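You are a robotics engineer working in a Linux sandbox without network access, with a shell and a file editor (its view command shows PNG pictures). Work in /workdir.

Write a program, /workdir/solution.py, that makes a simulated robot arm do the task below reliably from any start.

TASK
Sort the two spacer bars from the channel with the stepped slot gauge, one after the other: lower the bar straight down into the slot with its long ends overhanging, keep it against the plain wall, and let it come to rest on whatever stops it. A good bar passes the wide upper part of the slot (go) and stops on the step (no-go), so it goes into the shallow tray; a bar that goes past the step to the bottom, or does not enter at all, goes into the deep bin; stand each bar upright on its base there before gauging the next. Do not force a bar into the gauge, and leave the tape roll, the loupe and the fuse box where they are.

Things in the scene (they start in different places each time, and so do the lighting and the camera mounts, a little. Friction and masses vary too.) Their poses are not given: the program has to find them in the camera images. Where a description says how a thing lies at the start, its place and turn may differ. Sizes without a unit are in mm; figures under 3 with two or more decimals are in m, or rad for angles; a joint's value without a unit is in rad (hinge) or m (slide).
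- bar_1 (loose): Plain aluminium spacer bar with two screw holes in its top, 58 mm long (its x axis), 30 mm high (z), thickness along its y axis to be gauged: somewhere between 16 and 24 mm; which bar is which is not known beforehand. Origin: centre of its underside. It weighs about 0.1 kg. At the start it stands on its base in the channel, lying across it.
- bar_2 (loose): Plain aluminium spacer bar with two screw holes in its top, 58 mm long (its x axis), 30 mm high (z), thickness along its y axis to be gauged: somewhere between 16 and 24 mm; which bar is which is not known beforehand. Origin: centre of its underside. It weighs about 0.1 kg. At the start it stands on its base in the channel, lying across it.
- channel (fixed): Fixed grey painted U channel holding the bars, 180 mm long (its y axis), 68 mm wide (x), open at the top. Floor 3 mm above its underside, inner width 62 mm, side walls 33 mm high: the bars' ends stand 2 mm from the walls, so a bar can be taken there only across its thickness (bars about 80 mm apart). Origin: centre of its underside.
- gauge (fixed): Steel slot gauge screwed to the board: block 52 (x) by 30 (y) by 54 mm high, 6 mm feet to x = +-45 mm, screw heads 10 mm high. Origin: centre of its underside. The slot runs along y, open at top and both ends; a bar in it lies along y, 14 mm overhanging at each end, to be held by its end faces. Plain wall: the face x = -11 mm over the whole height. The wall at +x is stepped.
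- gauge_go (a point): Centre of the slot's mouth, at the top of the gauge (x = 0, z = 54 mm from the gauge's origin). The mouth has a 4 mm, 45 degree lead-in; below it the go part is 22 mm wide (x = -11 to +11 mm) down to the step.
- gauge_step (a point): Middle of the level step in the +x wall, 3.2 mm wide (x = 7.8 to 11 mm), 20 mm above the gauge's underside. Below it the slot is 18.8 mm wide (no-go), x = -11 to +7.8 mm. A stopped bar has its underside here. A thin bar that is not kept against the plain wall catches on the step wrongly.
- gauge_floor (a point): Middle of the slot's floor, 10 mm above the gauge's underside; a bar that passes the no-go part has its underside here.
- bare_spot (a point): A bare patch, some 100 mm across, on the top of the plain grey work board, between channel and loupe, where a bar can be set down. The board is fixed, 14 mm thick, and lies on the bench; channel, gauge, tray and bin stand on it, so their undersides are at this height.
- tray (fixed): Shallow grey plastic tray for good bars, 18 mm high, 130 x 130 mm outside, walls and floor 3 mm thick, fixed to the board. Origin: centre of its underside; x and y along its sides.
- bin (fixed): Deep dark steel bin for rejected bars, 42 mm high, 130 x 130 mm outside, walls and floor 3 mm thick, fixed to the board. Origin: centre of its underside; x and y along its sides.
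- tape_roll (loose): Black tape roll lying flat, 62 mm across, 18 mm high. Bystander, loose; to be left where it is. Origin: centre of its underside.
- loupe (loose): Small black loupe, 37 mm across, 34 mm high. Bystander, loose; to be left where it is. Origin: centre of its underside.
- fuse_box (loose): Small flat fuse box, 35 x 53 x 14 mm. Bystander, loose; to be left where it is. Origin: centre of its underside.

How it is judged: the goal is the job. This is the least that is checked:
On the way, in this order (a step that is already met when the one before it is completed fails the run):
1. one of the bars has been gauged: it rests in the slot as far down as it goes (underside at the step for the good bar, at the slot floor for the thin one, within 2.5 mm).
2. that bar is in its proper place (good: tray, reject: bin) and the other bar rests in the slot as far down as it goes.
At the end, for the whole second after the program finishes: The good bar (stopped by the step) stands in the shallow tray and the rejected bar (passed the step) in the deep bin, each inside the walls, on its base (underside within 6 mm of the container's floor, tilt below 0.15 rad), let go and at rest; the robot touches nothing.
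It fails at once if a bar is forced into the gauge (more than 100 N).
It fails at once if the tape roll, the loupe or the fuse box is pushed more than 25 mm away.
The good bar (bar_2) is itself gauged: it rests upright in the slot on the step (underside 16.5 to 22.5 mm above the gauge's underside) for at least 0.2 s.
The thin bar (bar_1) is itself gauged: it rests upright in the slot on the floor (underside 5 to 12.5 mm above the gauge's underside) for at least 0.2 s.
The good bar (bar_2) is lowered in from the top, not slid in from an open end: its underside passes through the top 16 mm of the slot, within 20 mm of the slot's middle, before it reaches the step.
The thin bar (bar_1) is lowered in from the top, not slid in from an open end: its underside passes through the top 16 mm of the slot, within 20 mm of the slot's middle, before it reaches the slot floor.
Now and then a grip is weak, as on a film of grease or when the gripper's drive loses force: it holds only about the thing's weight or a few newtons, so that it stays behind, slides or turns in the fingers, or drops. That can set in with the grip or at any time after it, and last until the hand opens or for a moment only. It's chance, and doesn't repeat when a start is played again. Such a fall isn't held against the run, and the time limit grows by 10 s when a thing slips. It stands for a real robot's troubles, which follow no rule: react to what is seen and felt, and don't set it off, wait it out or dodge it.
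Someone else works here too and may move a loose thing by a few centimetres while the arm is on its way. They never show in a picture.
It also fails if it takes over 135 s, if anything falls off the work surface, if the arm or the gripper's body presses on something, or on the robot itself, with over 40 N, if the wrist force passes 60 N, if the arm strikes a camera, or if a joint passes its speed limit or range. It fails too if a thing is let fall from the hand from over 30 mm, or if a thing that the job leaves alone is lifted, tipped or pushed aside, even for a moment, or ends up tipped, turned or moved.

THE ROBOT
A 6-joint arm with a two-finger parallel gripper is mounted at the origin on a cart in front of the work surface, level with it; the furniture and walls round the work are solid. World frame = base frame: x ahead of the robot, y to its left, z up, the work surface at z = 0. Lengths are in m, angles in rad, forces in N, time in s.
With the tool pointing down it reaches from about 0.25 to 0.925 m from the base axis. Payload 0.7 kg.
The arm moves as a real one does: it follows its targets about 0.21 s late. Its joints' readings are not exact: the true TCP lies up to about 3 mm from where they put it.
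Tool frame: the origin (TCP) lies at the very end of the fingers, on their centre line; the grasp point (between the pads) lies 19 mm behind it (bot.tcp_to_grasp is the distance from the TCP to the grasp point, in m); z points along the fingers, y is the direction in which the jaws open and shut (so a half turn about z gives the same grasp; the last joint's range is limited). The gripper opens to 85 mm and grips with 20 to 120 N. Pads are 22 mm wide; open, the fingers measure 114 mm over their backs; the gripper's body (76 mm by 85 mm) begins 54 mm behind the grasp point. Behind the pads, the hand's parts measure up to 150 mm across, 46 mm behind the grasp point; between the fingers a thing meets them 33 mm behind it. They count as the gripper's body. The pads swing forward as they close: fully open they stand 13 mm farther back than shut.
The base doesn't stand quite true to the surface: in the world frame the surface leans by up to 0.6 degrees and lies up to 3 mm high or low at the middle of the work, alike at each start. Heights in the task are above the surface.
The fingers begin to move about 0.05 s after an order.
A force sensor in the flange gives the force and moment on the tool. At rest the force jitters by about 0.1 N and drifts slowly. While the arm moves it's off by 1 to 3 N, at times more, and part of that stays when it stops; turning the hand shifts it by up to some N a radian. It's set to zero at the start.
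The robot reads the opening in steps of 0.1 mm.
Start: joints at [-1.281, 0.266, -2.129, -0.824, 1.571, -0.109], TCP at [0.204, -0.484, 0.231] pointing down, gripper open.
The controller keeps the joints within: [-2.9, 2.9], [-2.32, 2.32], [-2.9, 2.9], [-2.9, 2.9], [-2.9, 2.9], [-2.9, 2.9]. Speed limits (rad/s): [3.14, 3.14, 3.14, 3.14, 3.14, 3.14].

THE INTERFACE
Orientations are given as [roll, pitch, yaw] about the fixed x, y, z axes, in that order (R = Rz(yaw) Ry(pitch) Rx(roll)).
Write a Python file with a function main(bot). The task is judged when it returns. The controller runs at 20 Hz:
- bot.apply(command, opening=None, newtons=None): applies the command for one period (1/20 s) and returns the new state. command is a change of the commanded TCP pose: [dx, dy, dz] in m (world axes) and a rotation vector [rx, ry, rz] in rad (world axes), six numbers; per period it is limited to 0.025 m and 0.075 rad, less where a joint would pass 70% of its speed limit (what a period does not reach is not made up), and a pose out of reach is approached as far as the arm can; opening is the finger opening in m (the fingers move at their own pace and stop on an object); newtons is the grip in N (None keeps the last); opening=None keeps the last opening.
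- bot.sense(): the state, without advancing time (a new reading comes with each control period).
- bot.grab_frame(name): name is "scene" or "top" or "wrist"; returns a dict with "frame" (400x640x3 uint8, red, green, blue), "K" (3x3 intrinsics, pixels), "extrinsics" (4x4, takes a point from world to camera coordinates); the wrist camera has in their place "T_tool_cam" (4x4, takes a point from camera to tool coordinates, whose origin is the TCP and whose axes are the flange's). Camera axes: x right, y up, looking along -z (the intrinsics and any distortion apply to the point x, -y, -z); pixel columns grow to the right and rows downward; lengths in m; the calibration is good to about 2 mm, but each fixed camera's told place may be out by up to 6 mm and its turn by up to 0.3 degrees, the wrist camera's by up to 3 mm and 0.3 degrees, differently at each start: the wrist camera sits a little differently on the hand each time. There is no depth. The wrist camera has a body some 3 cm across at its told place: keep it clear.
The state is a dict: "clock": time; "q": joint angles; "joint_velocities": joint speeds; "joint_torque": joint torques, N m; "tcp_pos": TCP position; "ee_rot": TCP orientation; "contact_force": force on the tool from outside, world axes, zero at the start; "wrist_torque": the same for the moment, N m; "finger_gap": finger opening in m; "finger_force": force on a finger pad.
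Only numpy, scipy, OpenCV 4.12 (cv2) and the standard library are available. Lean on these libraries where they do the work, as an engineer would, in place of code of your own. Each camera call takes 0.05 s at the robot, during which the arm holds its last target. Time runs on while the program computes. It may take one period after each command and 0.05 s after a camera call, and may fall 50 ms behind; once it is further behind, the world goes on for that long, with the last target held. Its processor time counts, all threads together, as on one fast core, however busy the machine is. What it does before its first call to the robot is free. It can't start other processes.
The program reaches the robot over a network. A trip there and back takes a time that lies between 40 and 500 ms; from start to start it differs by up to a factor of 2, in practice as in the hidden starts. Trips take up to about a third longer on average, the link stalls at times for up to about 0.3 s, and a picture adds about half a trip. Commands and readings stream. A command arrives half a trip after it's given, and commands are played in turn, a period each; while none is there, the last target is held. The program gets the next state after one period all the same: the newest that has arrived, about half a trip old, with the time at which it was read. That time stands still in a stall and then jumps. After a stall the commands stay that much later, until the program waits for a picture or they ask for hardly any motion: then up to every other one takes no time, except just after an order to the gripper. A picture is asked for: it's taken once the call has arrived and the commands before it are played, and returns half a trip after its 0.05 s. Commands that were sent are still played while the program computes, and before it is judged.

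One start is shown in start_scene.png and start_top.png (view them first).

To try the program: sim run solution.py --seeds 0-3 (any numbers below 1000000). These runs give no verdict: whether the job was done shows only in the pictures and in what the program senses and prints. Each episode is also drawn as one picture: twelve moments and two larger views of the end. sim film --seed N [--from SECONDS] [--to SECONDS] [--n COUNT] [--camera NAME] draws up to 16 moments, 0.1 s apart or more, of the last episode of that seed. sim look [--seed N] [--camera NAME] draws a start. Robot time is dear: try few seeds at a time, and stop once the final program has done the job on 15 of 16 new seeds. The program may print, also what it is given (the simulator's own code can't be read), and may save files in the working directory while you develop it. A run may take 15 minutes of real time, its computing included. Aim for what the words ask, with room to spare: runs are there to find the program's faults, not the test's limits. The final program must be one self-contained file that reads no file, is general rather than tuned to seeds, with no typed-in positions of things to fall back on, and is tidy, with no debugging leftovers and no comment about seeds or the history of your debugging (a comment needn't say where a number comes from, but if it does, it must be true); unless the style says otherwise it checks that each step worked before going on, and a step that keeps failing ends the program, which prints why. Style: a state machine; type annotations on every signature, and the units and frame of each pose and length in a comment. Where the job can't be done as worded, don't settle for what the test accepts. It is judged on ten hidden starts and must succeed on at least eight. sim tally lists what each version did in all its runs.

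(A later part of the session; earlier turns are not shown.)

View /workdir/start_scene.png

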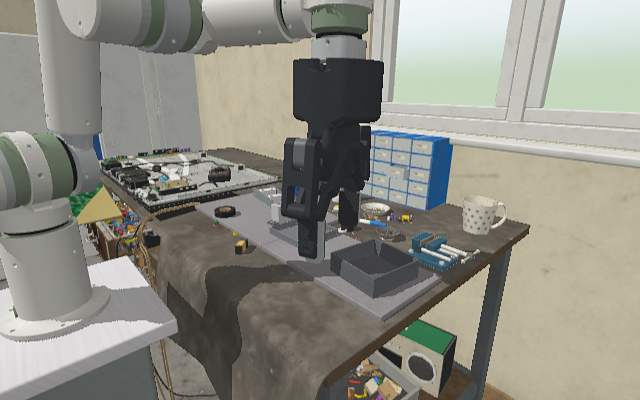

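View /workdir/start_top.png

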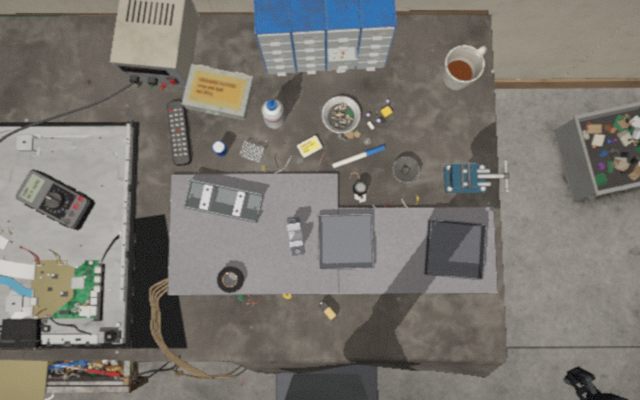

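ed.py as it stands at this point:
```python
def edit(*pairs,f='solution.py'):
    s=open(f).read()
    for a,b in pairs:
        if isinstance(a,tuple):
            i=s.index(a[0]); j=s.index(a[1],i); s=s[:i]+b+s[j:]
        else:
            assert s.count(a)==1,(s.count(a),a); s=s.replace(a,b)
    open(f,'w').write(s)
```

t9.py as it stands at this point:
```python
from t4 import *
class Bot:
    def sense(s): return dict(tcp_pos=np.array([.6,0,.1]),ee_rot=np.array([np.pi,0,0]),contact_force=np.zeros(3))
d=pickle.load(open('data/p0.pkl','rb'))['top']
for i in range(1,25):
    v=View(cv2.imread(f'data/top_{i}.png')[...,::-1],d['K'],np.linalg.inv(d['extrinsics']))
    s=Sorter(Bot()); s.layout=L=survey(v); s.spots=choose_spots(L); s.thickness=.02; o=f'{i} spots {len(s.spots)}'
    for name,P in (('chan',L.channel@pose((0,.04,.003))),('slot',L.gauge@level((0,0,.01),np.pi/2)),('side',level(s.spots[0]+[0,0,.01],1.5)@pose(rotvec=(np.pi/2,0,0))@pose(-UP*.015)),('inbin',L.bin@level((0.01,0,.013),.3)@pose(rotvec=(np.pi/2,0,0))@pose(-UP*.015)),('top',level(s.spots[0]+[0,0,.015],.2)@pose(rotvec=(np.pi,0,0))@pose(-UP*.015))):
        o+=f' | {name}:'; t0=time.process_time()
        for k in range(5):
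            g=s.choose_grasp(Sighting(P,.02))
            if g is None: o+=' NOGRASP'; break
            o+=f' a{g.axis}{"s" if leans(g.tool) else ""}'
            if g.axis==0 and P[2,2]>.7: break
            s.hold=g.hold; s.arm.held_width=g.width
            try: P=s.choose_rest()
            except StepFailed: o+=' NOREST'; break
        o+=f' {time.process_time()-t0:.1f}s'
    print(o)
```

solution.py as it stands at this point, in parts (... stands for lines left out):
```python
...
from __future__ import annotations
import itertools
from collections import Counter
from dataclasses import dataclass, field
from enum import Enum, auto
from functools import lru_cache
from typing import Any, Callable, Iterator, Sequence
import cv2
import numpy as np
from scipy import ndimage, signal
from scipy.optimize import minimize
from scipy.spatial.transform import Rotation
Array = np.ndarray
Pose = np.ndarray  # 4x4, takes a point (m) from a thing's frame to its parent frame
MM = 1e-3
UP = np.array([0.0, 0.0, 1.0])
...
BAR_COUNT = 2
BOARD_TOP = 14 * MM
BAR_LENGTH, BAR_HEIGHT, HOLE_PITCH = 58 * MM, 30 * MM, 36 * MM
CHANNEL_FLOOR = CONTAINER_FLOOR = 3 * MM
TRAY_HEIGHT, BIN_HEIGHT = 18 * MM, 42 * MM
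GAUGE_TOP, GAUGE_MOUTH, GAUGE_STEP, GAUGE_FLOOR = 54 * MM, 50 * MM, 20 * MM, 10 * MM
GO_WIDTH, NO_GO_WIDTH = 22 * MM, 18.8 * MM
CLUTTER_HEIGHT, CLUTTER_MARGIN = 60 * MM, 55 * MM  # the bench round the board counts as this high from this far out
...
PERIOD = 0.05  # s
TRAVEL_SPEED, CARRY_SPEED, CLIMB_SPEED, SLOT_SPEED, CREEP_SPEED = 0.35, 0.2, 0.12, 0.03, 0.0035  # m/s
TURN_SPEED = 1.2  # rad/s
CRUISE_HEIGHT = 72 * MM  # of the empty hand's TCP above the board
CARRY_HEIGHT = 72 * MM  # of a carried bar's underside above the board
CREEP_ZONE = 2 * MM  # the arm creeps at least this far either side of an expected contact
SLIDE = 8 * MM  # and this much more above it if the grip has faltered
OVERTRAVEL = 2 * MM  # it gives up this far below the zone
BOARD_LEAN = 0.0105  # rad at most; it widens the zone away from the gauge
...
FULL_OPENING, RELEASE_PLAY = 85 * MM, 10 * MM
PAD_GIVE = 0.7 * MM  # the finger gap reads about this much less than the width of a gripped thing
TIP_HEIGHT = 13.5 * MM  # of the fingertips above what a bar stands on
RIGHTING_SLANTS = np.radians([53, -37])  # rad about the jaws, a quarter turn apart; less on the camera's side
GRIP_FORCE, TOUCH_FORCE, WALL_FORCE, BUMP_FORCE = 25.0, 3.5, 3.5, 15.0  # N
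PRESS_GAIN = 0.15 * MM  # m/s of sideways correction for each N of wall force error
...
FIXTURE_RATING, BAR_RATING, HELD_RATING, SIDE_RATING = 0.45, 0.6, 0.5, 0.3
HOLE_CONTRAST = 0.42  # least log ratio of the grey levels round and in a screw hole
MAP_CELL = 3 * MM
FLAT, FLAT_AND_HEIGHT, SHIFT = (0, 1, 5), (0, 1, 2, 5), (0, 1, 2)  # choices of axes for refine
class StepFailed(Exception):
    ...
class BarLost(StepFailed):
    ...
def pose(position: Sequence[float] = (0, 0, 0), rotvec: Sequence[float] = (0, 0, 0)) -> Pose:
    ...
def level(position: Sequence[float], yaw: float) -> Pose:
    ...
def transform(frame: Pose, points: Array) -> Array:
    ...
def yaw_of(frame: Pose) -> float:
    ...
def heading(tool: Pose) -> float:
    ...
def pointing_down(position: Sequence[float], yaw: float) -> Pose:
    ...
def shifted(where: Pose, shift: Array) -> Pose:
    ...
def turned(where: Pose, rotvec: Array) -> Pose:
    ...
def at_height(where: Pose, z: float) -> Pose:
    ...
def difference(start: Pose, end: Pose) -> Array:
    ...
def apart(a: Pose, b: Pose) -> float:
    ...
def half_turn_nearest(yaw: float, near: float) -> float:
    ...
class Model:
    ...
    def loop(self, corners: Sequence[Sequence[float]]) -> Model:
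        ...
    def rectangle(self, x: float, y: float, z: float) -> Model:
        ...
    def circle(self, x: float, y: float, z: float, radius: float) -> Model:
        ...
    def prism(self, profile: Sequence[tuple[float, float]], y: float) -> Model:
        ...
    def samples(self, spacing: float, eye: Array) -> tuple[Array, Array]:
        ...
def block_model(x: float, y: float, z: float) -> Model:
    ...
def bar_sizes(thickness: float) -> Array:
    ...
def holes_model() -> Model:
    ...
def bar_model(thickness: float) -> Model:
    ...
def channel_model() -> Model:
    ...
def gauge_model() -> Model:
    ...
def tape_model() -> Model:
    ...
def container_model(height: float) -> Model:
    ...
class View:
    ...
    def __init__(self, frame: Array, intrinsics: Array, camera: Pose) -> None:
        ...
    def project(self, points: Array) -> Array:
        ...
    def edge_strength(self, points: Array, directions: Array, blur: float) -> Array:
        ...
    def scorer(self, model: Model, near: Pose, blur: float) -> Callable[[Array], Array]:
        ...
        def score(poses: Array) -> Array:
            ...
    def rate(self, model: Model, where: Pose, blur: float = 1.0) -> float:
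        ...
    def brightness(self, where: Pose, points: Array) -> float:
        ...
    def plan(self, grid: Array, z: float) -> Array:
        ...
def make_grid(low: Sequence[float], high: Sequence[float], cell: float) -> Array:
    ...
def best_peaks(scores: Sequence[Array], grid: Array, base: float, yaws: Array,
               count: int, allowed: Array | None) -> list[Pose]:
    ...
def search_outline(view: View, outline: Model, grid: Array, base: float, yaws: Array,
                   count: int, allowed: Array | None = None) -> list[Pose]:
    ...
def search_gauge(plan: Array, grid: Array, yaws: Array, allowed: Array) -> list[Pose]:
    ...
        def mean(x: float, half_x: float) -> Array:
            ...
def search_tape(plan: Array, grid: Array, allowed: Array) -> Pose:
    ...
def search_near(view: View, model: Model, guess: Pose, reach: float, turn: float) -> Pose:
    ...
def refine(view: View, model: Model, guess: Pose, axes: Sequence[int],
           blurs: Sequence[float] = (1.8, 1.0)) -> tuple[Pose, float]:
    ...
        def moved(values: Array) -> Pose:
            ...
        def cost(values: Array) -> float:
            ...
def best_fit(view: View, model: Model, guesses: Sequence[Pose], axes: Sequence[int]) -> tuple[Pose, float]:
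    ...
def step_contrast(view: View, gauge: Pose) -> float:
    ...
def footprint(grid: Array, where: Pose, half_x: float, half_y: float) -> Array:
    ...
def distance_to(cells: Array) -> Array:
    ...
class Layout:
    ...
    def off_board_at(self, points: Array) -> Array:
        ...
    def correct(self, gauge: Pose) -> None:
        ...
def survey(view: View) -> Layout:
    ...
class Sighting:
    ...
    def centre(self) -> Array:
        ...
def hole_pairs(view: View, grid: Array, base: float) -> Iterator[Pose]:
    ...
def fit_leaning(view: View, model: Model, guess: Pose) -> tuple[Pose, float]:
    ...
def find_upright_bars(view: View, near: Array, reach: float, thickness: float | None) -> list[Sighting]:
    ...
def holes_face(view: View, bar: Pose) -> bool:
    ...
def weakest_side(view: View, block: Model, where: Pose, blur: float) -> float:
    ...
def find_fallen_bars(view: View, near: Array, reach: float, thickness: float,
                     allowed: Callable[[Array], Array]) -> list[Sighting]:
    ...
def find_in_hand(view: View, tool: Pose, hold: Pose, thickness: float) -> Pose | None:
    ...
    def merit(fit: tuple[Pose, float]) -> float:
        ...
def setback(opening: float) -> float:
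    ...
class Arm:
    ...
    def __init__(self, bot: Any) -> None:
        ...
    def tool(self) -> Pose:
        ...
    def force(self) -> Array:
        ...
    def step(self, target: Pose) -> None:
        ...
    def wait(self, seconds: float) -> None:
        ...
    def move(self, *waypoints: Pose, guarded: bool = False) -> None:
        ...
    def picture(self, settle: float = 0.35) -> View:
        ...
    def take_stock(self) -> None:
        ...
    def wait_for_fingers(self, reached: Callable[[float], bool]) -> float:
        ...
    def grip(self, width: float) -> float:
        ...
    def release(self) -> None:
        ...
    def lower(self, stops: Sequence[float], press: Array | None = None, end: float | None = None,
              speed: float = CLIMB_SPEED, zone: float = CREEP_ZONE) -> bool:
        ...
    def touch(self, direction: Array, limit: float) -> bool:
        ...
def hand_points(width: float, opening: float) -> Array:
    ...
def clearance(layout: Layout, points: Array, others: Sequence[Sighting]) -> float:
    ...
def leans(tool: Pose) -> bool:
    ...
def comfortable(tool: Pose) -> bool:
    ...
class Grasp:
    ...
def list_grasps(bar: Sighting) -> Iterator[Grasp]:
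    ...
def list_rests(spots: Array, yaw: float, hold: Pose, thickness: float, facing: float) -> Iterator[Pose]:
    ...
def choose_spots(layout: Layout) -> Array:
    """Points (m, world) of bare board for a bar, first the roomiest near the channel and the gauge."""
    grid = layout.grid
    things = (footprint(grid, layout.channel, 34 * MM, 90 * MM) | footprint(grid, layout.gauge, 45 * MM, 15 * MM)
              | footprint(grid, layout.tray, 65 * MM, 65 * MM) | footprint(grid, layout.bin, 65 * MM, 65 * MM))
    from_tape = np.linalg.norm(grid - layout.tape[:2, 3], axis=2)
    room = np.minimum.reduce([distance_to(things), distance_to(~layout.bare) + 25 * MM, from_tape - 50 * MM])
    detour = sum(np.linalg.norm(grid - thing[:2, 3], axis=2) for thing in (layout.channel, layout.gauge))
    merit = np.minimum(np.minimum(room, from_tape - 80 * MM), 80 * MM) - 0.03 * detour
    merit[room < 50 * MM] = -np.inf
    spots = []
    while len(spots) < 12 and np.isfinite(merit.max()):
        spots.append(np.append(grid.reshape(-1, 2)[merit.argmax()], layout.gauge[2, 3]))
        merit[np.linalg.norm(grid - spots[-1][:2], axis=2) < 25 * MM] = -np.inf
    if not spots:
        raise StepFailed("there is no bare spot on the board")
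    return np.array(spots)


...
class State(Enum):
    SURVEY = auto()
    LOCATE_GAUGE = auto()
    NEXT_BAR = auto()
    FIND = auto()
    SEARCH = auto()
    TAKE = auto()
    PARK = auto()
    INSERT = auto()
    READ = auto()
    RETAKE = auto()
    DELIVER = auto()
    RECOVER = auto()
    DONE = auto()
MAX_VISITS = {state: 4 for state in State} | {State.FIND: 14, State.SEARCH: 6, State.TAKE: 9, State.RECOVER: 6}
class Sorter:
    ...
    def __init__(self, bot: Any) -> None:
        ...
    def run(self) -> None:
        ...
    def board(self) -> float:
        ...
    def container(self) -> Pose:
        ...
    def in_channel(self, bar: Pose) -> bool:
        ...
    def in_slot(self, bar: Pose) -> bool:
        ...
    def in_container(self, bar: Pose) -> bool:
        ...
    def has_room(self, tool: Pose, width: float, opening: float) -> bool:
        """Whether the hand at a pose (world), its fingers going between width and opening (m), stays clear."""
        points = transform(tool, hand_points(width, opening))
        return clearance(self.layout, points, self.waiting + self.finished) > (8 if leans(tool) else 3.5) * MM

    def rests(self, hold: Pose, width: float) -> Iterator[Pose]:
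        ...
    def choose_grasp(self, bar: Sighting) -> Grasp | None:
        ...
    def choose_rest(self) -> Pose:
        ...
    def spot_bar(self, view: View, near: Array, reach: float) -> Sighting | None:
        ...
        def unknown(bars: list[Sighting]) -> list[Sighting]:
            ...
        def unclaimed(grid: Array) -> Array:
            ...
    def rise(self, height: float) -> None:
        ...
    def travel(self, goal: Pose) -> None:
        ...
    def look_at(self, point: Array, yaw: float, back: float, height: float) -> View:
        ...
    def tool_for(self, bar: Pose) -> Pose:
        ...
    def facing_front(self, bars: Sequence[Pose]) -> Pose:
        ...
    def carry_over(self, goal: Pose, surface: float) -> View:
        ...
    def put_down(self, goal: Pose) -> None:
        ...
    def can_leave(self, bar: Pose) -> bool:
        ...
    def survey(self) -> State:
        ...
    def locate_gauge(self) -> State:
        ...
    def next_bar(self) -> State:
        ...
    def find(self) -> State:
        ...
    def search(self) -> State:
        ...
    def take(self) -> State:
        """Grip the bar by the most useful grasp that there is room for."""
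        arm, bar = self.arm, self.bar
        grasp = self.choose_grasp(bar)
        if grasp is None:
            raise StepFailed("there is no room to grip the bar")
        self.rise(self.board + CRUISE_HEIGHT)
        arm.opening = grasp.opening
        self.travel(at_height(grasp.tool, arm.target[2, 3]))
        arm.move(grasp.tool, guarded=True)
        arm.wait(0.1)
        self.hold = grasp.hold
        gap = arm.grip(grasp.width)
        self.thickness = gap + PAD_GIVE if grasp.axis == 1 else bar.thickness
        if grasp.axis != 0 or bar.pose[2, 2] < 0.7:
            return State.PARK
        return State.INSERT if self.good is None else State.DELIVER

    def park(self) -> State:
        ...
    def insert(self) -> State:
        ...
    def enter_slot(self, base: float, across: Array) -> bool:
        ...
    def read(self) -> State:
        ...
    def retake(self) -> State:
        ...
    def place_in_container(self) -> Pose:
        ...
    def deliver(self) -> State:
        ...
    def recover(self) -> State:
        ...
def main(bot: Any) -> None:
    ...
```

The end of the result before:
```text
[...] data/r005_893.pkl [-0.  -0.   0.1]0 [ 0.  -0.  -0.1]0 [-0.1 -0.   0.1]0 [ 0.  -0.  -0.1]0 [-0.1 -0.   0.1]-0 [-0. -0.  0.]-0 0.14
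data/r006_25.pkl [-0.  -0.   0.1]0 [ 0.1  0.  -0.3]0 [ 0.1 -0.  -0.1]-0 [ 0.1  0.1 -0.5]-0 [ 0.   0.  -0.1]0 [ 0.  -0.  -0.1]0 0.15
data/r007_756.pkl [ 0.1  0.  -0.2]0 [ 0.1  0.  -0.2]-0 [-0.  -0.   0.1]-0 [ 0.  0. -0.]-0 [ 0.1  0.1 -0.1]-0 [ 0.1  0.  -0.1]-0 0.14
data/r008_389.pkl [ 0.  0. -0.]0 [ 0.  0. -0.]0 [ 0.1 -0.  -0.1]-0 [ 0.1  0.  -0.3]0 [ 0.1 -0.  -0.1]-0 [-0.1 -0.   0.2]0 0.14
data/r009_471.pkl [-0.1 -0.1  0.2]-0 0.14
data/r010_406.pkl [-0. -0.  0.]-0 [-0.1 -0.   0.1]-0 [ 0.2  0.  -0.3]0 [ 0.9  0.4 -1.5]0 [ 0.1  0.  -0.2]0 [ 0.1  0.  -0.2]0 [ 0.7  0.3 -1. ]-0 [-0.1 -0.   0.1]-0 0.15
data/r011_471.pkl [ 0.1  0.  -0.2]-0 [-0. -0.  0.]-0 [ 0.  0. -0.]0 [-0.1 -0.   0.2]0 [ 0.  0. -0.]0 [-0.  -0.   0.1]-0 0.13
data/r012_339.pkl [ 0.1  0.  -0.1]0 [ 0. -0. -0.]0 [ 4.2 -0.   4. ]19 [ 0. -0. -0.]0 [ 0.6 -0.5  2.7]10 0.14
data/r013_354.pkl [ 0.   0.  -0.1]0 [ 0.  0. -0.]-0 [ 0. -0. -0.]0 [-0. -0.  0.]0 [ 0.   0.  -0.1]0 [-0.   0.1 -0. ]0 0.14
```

```bash
cd /workdir; python3 - <<'E'
from ed import edit
edit(
("while len(spots) < 12","while len(spots) < 16"),("axis=2) < 25 * MM] = -np.inf","axis=2) < 30 * MM] = -np.inf"),
("merit[room < 50 * MM]","merit[room < 45 * MM]"),
("(8 if leans(tool)","(7 if leans(tool)"),
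('''        grasp = self.choose_grasp(bar)
        if grasp is None:''','''        grasp = self.choose_grasp(bar)
        if grasp is None and self.in_slot(bar.pose):  # the fingers fit there as they do when they let a bar go
            grasp = next(grasp for grasp in list_grasps(bar) if grasp.opening <= BAR_LENGTH + RELEASE_PLAY)
        if grasp is None:'''),
)
E
OMP_NUM_THREADS=1 python3 t9.py | grep -E "NO|a0s a0s a0s"
(cat solution.py devtail.py sab.py; cat <<'E'
stage('deliver',1,lambda s:np.r_[s.layout.bin[:2,3]+[.01,0],.03],0.6,1.2)
E
) > dev.py; sim run dev.py --seeds 12,7
```

```text
9 spots 16 | chan: a1 a0 0.0s | slot: a0 0.0s | side: a0 a0s a0 0.3s | inbin: a0 a0s a0 0.3s | top: a0s a0s a0s a0s a0s 2.2s
12 spots 16 | chan: a1 a0 0.0s | slot: a0 0.0s | side: a0 a0s a0 0.1s | inbin: a0 a0s a0 0.2s | top: a0s a0s a0s a0s a0s 1.6s
14 spots 16 | chan: a1 a0 0.0s | slot: a0 0.0s | side: a0 a0s a0 5.7s | inbin: a0 a0s a0 6.0s | top: a0s a0s a0s a0s a0s 8.7s
21 spots 16 | chan: a1 a0 0.0s | slot: NOGRASP 0.0s | side: a0 a0s a0 0.2s | inbin: a0 a0s a0 0.2s | top: a0s a0s a0 0.2s
22 spots 16 | chan: a1 a0 0.0s | slot: a0 0.0s | side: a0 a0s a0 0.4s | inbin: a0 a0s a0 0.5s | top: a0s a0s a0s a0s a0s 2.7s
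seed 12: ran (138.82 s, 4.07 s of it while the program computed)
  peaks (forces smoothed over 0.04 s; joint_speed as a share of its limit): {'wrist_N': 18.96, 'joint_speed': 0.48}
  printed:
    The bar (20.3 mm) is on the step: good.
    staged drop at 42.5083
    DELIVER failed: staged.
    PARK failed: the bar slipped out of the fingers.
    The bar (17.1 mm) passed the step: reject.
    Both bars are gauged and sorted.
    survey@0.0 locate_gauge@1.4 [1.64 [481.1 111.7  16.4] -1.9] [1.56 [479.4 109.9  16.4] -1.8] [1.17 [480.2 110.9  16.4] -1.1] (step 0.59) (step 3.77) next_bar@9.1
    find@9.1 (bar 1.50 t21.0 d[-2.1  3.4  0.8] z3.8 up1) take@10.8 (gap 19.7 F28) park@12.8 (hand 1.04 d[-0.1 -0.8  1.1] -0.0) (low True [1.3])
    find@19.6 (bar 1.66 t20.4 d[-0.6  0.9  0.6] z0.6 up1) take@22.9 (gap 57.4 F29)
    insert@25.0 (hand 1.59 d[ 0.1 -0.9  1.6] -0.0) (low False [-9.4]) (wall True 1.5) (low True [ 0.1 10.1]) read@35.8 (bar 0.97 t20.4 d[ 1.3 -0.2  2.1] z22.2 up1) retake@36.8 (gap 57.4 F27)
    deliver@37.4 recover@42.5
    find@42.5 (bar 2.26 t20.4 d[10.1 -8.5 13.8] z13.8 up-0) take@44.6 (gap 29.1 F27) park@47.6 (hand 1.11 d[-2.6 -2.9  8.5] -0.0) (low False [-5.2])
    find@56.6 (bar 0.62 t20.4 d[ 0.  -1.6  0.8] z11.0 up-0) take@60.2 (gap 57.0 F31) park@64.9 (hand 1.84 d[ 2.2 -1.1  0.5] -0.0) (low True [-1.9])
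    find@78.4 (bar 2.03 t20.4 d[2.6 1.  1.9] z1.9 up1) take@81.3 (gap 57.2 F29)
    deliver@83.3 (hand 1.55 d[-3.  -0.9  2.8] 0.0) [1.11 [522.8 -47.6  16.4] 2.1] [0.67 [523.  -40.   16.4] 2.0] (low True [1.5])
    find@90.2 (bar 1.88 t20.4 d[ 1.3 -0.1  2.3] z5.3 up1) next_bar@92.3
    find@92.3 (bar 1.56 t17.0 d[-0.8 -0.6 -0.6] z2.9 up1) take@94.6 (gap 16.4 F29) park@96.6 recover@97.5
    find@97.5 (bar 1.66 t17.1 d[0.  1.  2.2] z2.2 up1) take@99.0 (gap 16.4 F29) park@101.0 (hand 0.99 d[ 0.6 -0.7  0.6] 0.0) (low True [1.1])
    find@107.9 (bar 1.68 t17.1 d[-0.7  0.4  0.7] z0.7 up1) take@111.2 (gap 57.2 F30)
    insert@113.3 (hand 1.58 d[ 0.2 -0.8  1.5] -0.0) (low False [-9.4]) (wall True 1.4) (low True [-9.6  0.4]) read@125.6 (bar 1.05 t17.1 d[1.4 0.1 1.1] z11.5 up1) retake@126.5 (gap 57.4 F28)
    deliver@127.0 (hand 1.88 d[-0.8 -0.1  1.4] 0.0) [0.92 [ 514.1 -250.5   16.4] -6.4] [1.13 [ 514.1 -242.1   16.4] -6.4] (low True [2.8])
    find@135.1 (bar 1.89 t17.1 d[ 1.  -1.5  3.7] z6.7 up1) next_bar@137.2 end 137.1833
    data/r014_339.pkl
seed 7: ran (138.4 s, 3.65 s of it while the program computed)
  peaks (forces smoothed over 0.04 s; joint_speed as a share of its limit): {'wrist_N': 19.34, 'joint_speed': 0.43}
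  printed:
    INSERT failed: the bar slipped out of the fingers.
    The bar (20.5 mm) is on the step: good.
    staged drop at 46.725
    DELIVER failed: staged.
    INSERT failed: the bar slipped out of the fingers.
    The bar (17.2 mm) passed the step: reject.
    Both bars are gauged and sorted.
    survey@0.0 locate_gauge@1.4 [1.35 [478.1 137.7  15.2] 16.4] [1.15 [474.7 133.3  15.2] 17.7] [0.96 [475.3 135.9  15.2] 17.2] (step 0.74) (step 3.10) next_bar@9.0
    find@9.0 (bar 1.20 t20.0 d[ 1.5  7.1 -1.2] z1.8 up1) take@10.7 (gap 19.8 F26) park@12.7 (hand 0.72 d[-0.2 -1.4  0.5] -0.0) (low True [0.5])
    find@19.3 (bar 1.45 t20.5 d[-2.7 -1.4  0.3] z0.3 up1) take@22.7 (gap 57.4 F30)
    insert@24.7 recover@25.6
    find@25.6 (bar 1.49 t20.5 d[0.5 1.4 0.7] z0.7 up1) take@27.0 (gap 57.4 F29)
    insert@29.0 (hand 1.16 d[-1.  -1.6  2.6] -0.0) (low False [-9.4]) (wall True 0.8) (low True [-1.1  8.9]) read@39.7 (bar 0.88 t20.5 d[1.  0.1 0.7] z19.7 up1) retake@40.6 (gap 57.4 F26)
    deliver@41.1 recover@46.7
    find@46.7 (bar 1.79 t20.5 d[-5.9 -5.4 13.9] z13.9 up-0) take@48.6 (gap 57.2 F29) park@50.7 (hand 1.32 d[-3.  -1.7 -0.4] -0.0) (low True [-1.9])
    find@59.4 (bar 0.88 t20.5 d[ 0.6  0.5 -1.2] z9.0 up-0) take@61.9 (gap 57.1 F31) park@66.5 (hand 1.68 d[-7.4 -1.8  3.8] 0.0) (low True [-2.3])
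    find@76.3 (bar 1.43 t20.5 d[ 2.9 -1.9  1.1] z1.1 up1) take@79.2 (gap 57.4 F29)
    deliver@81.3 (hand 1.02 d[-0.8 -1.5  2.8] 0.0) [1.00 [508.8 -37.8  15.2] -4.4] [0.63 [508.6 -30.2  15.2] -4.4] (low True [0.7])
    find@88.7 (bar 1.41 t20.5 d[ 1.  -0.9  1.7] z4.7 up1) next_bar@90.9
    find@90.9 (bar 1.16 t17.0 d[-1.   1.9 -1.8] z2.0 up1) take@93.1 (gap 16.5 F28) park@95.1 (hand 0.69 d[-0.3 -1.5  1.2] 0.0) (low True [0.4])
    find@102.1 (bar 1.41 t17.2 d[-2.5 -1.7  0.5] z0.5 up1) take@105.4 (gap 57.4 F30)
    insert@107.4 recover@108.4
    find@108.4 (bar 1.50 t17.2 d[0.1 1.9 1.2] z1.2 up1) take@109.6 (gap 57.2 F30)
    insert@111.7 (hand 1.18 d[-0.6 -1.6  3.1] 0.0) (low False [-9.4]) (wall True 1.1) (low True [-10.6  -0.6]) read@124.4 (bar 0.82 t17.2 d[ 0.2 -0.1 -0.4] z9.0 up1) retake@125.2 (gap 57.4 F27)
    deliver@125.9 (hand 1.38 d[ 0.4  0.1 -0.3] 0.0) [0.86 [ 468.1 -302.4   15.2] -6.8] [0.98 [ 468.  -294.8   15.2] -6.5] (low True [2.5])
    find@134.7 (bar 1.73 t17.2 d[ 0.9 -1.1  2.9] z5.9 up1) next_bar@136.8 end 136.8083
    data/r015_109.pkl
seed 7 drawn, picture: /workdir/pics/film_21_7.png
seed 12 drawn, picture: /workdir/pics/film_21_12.png
2 run
```

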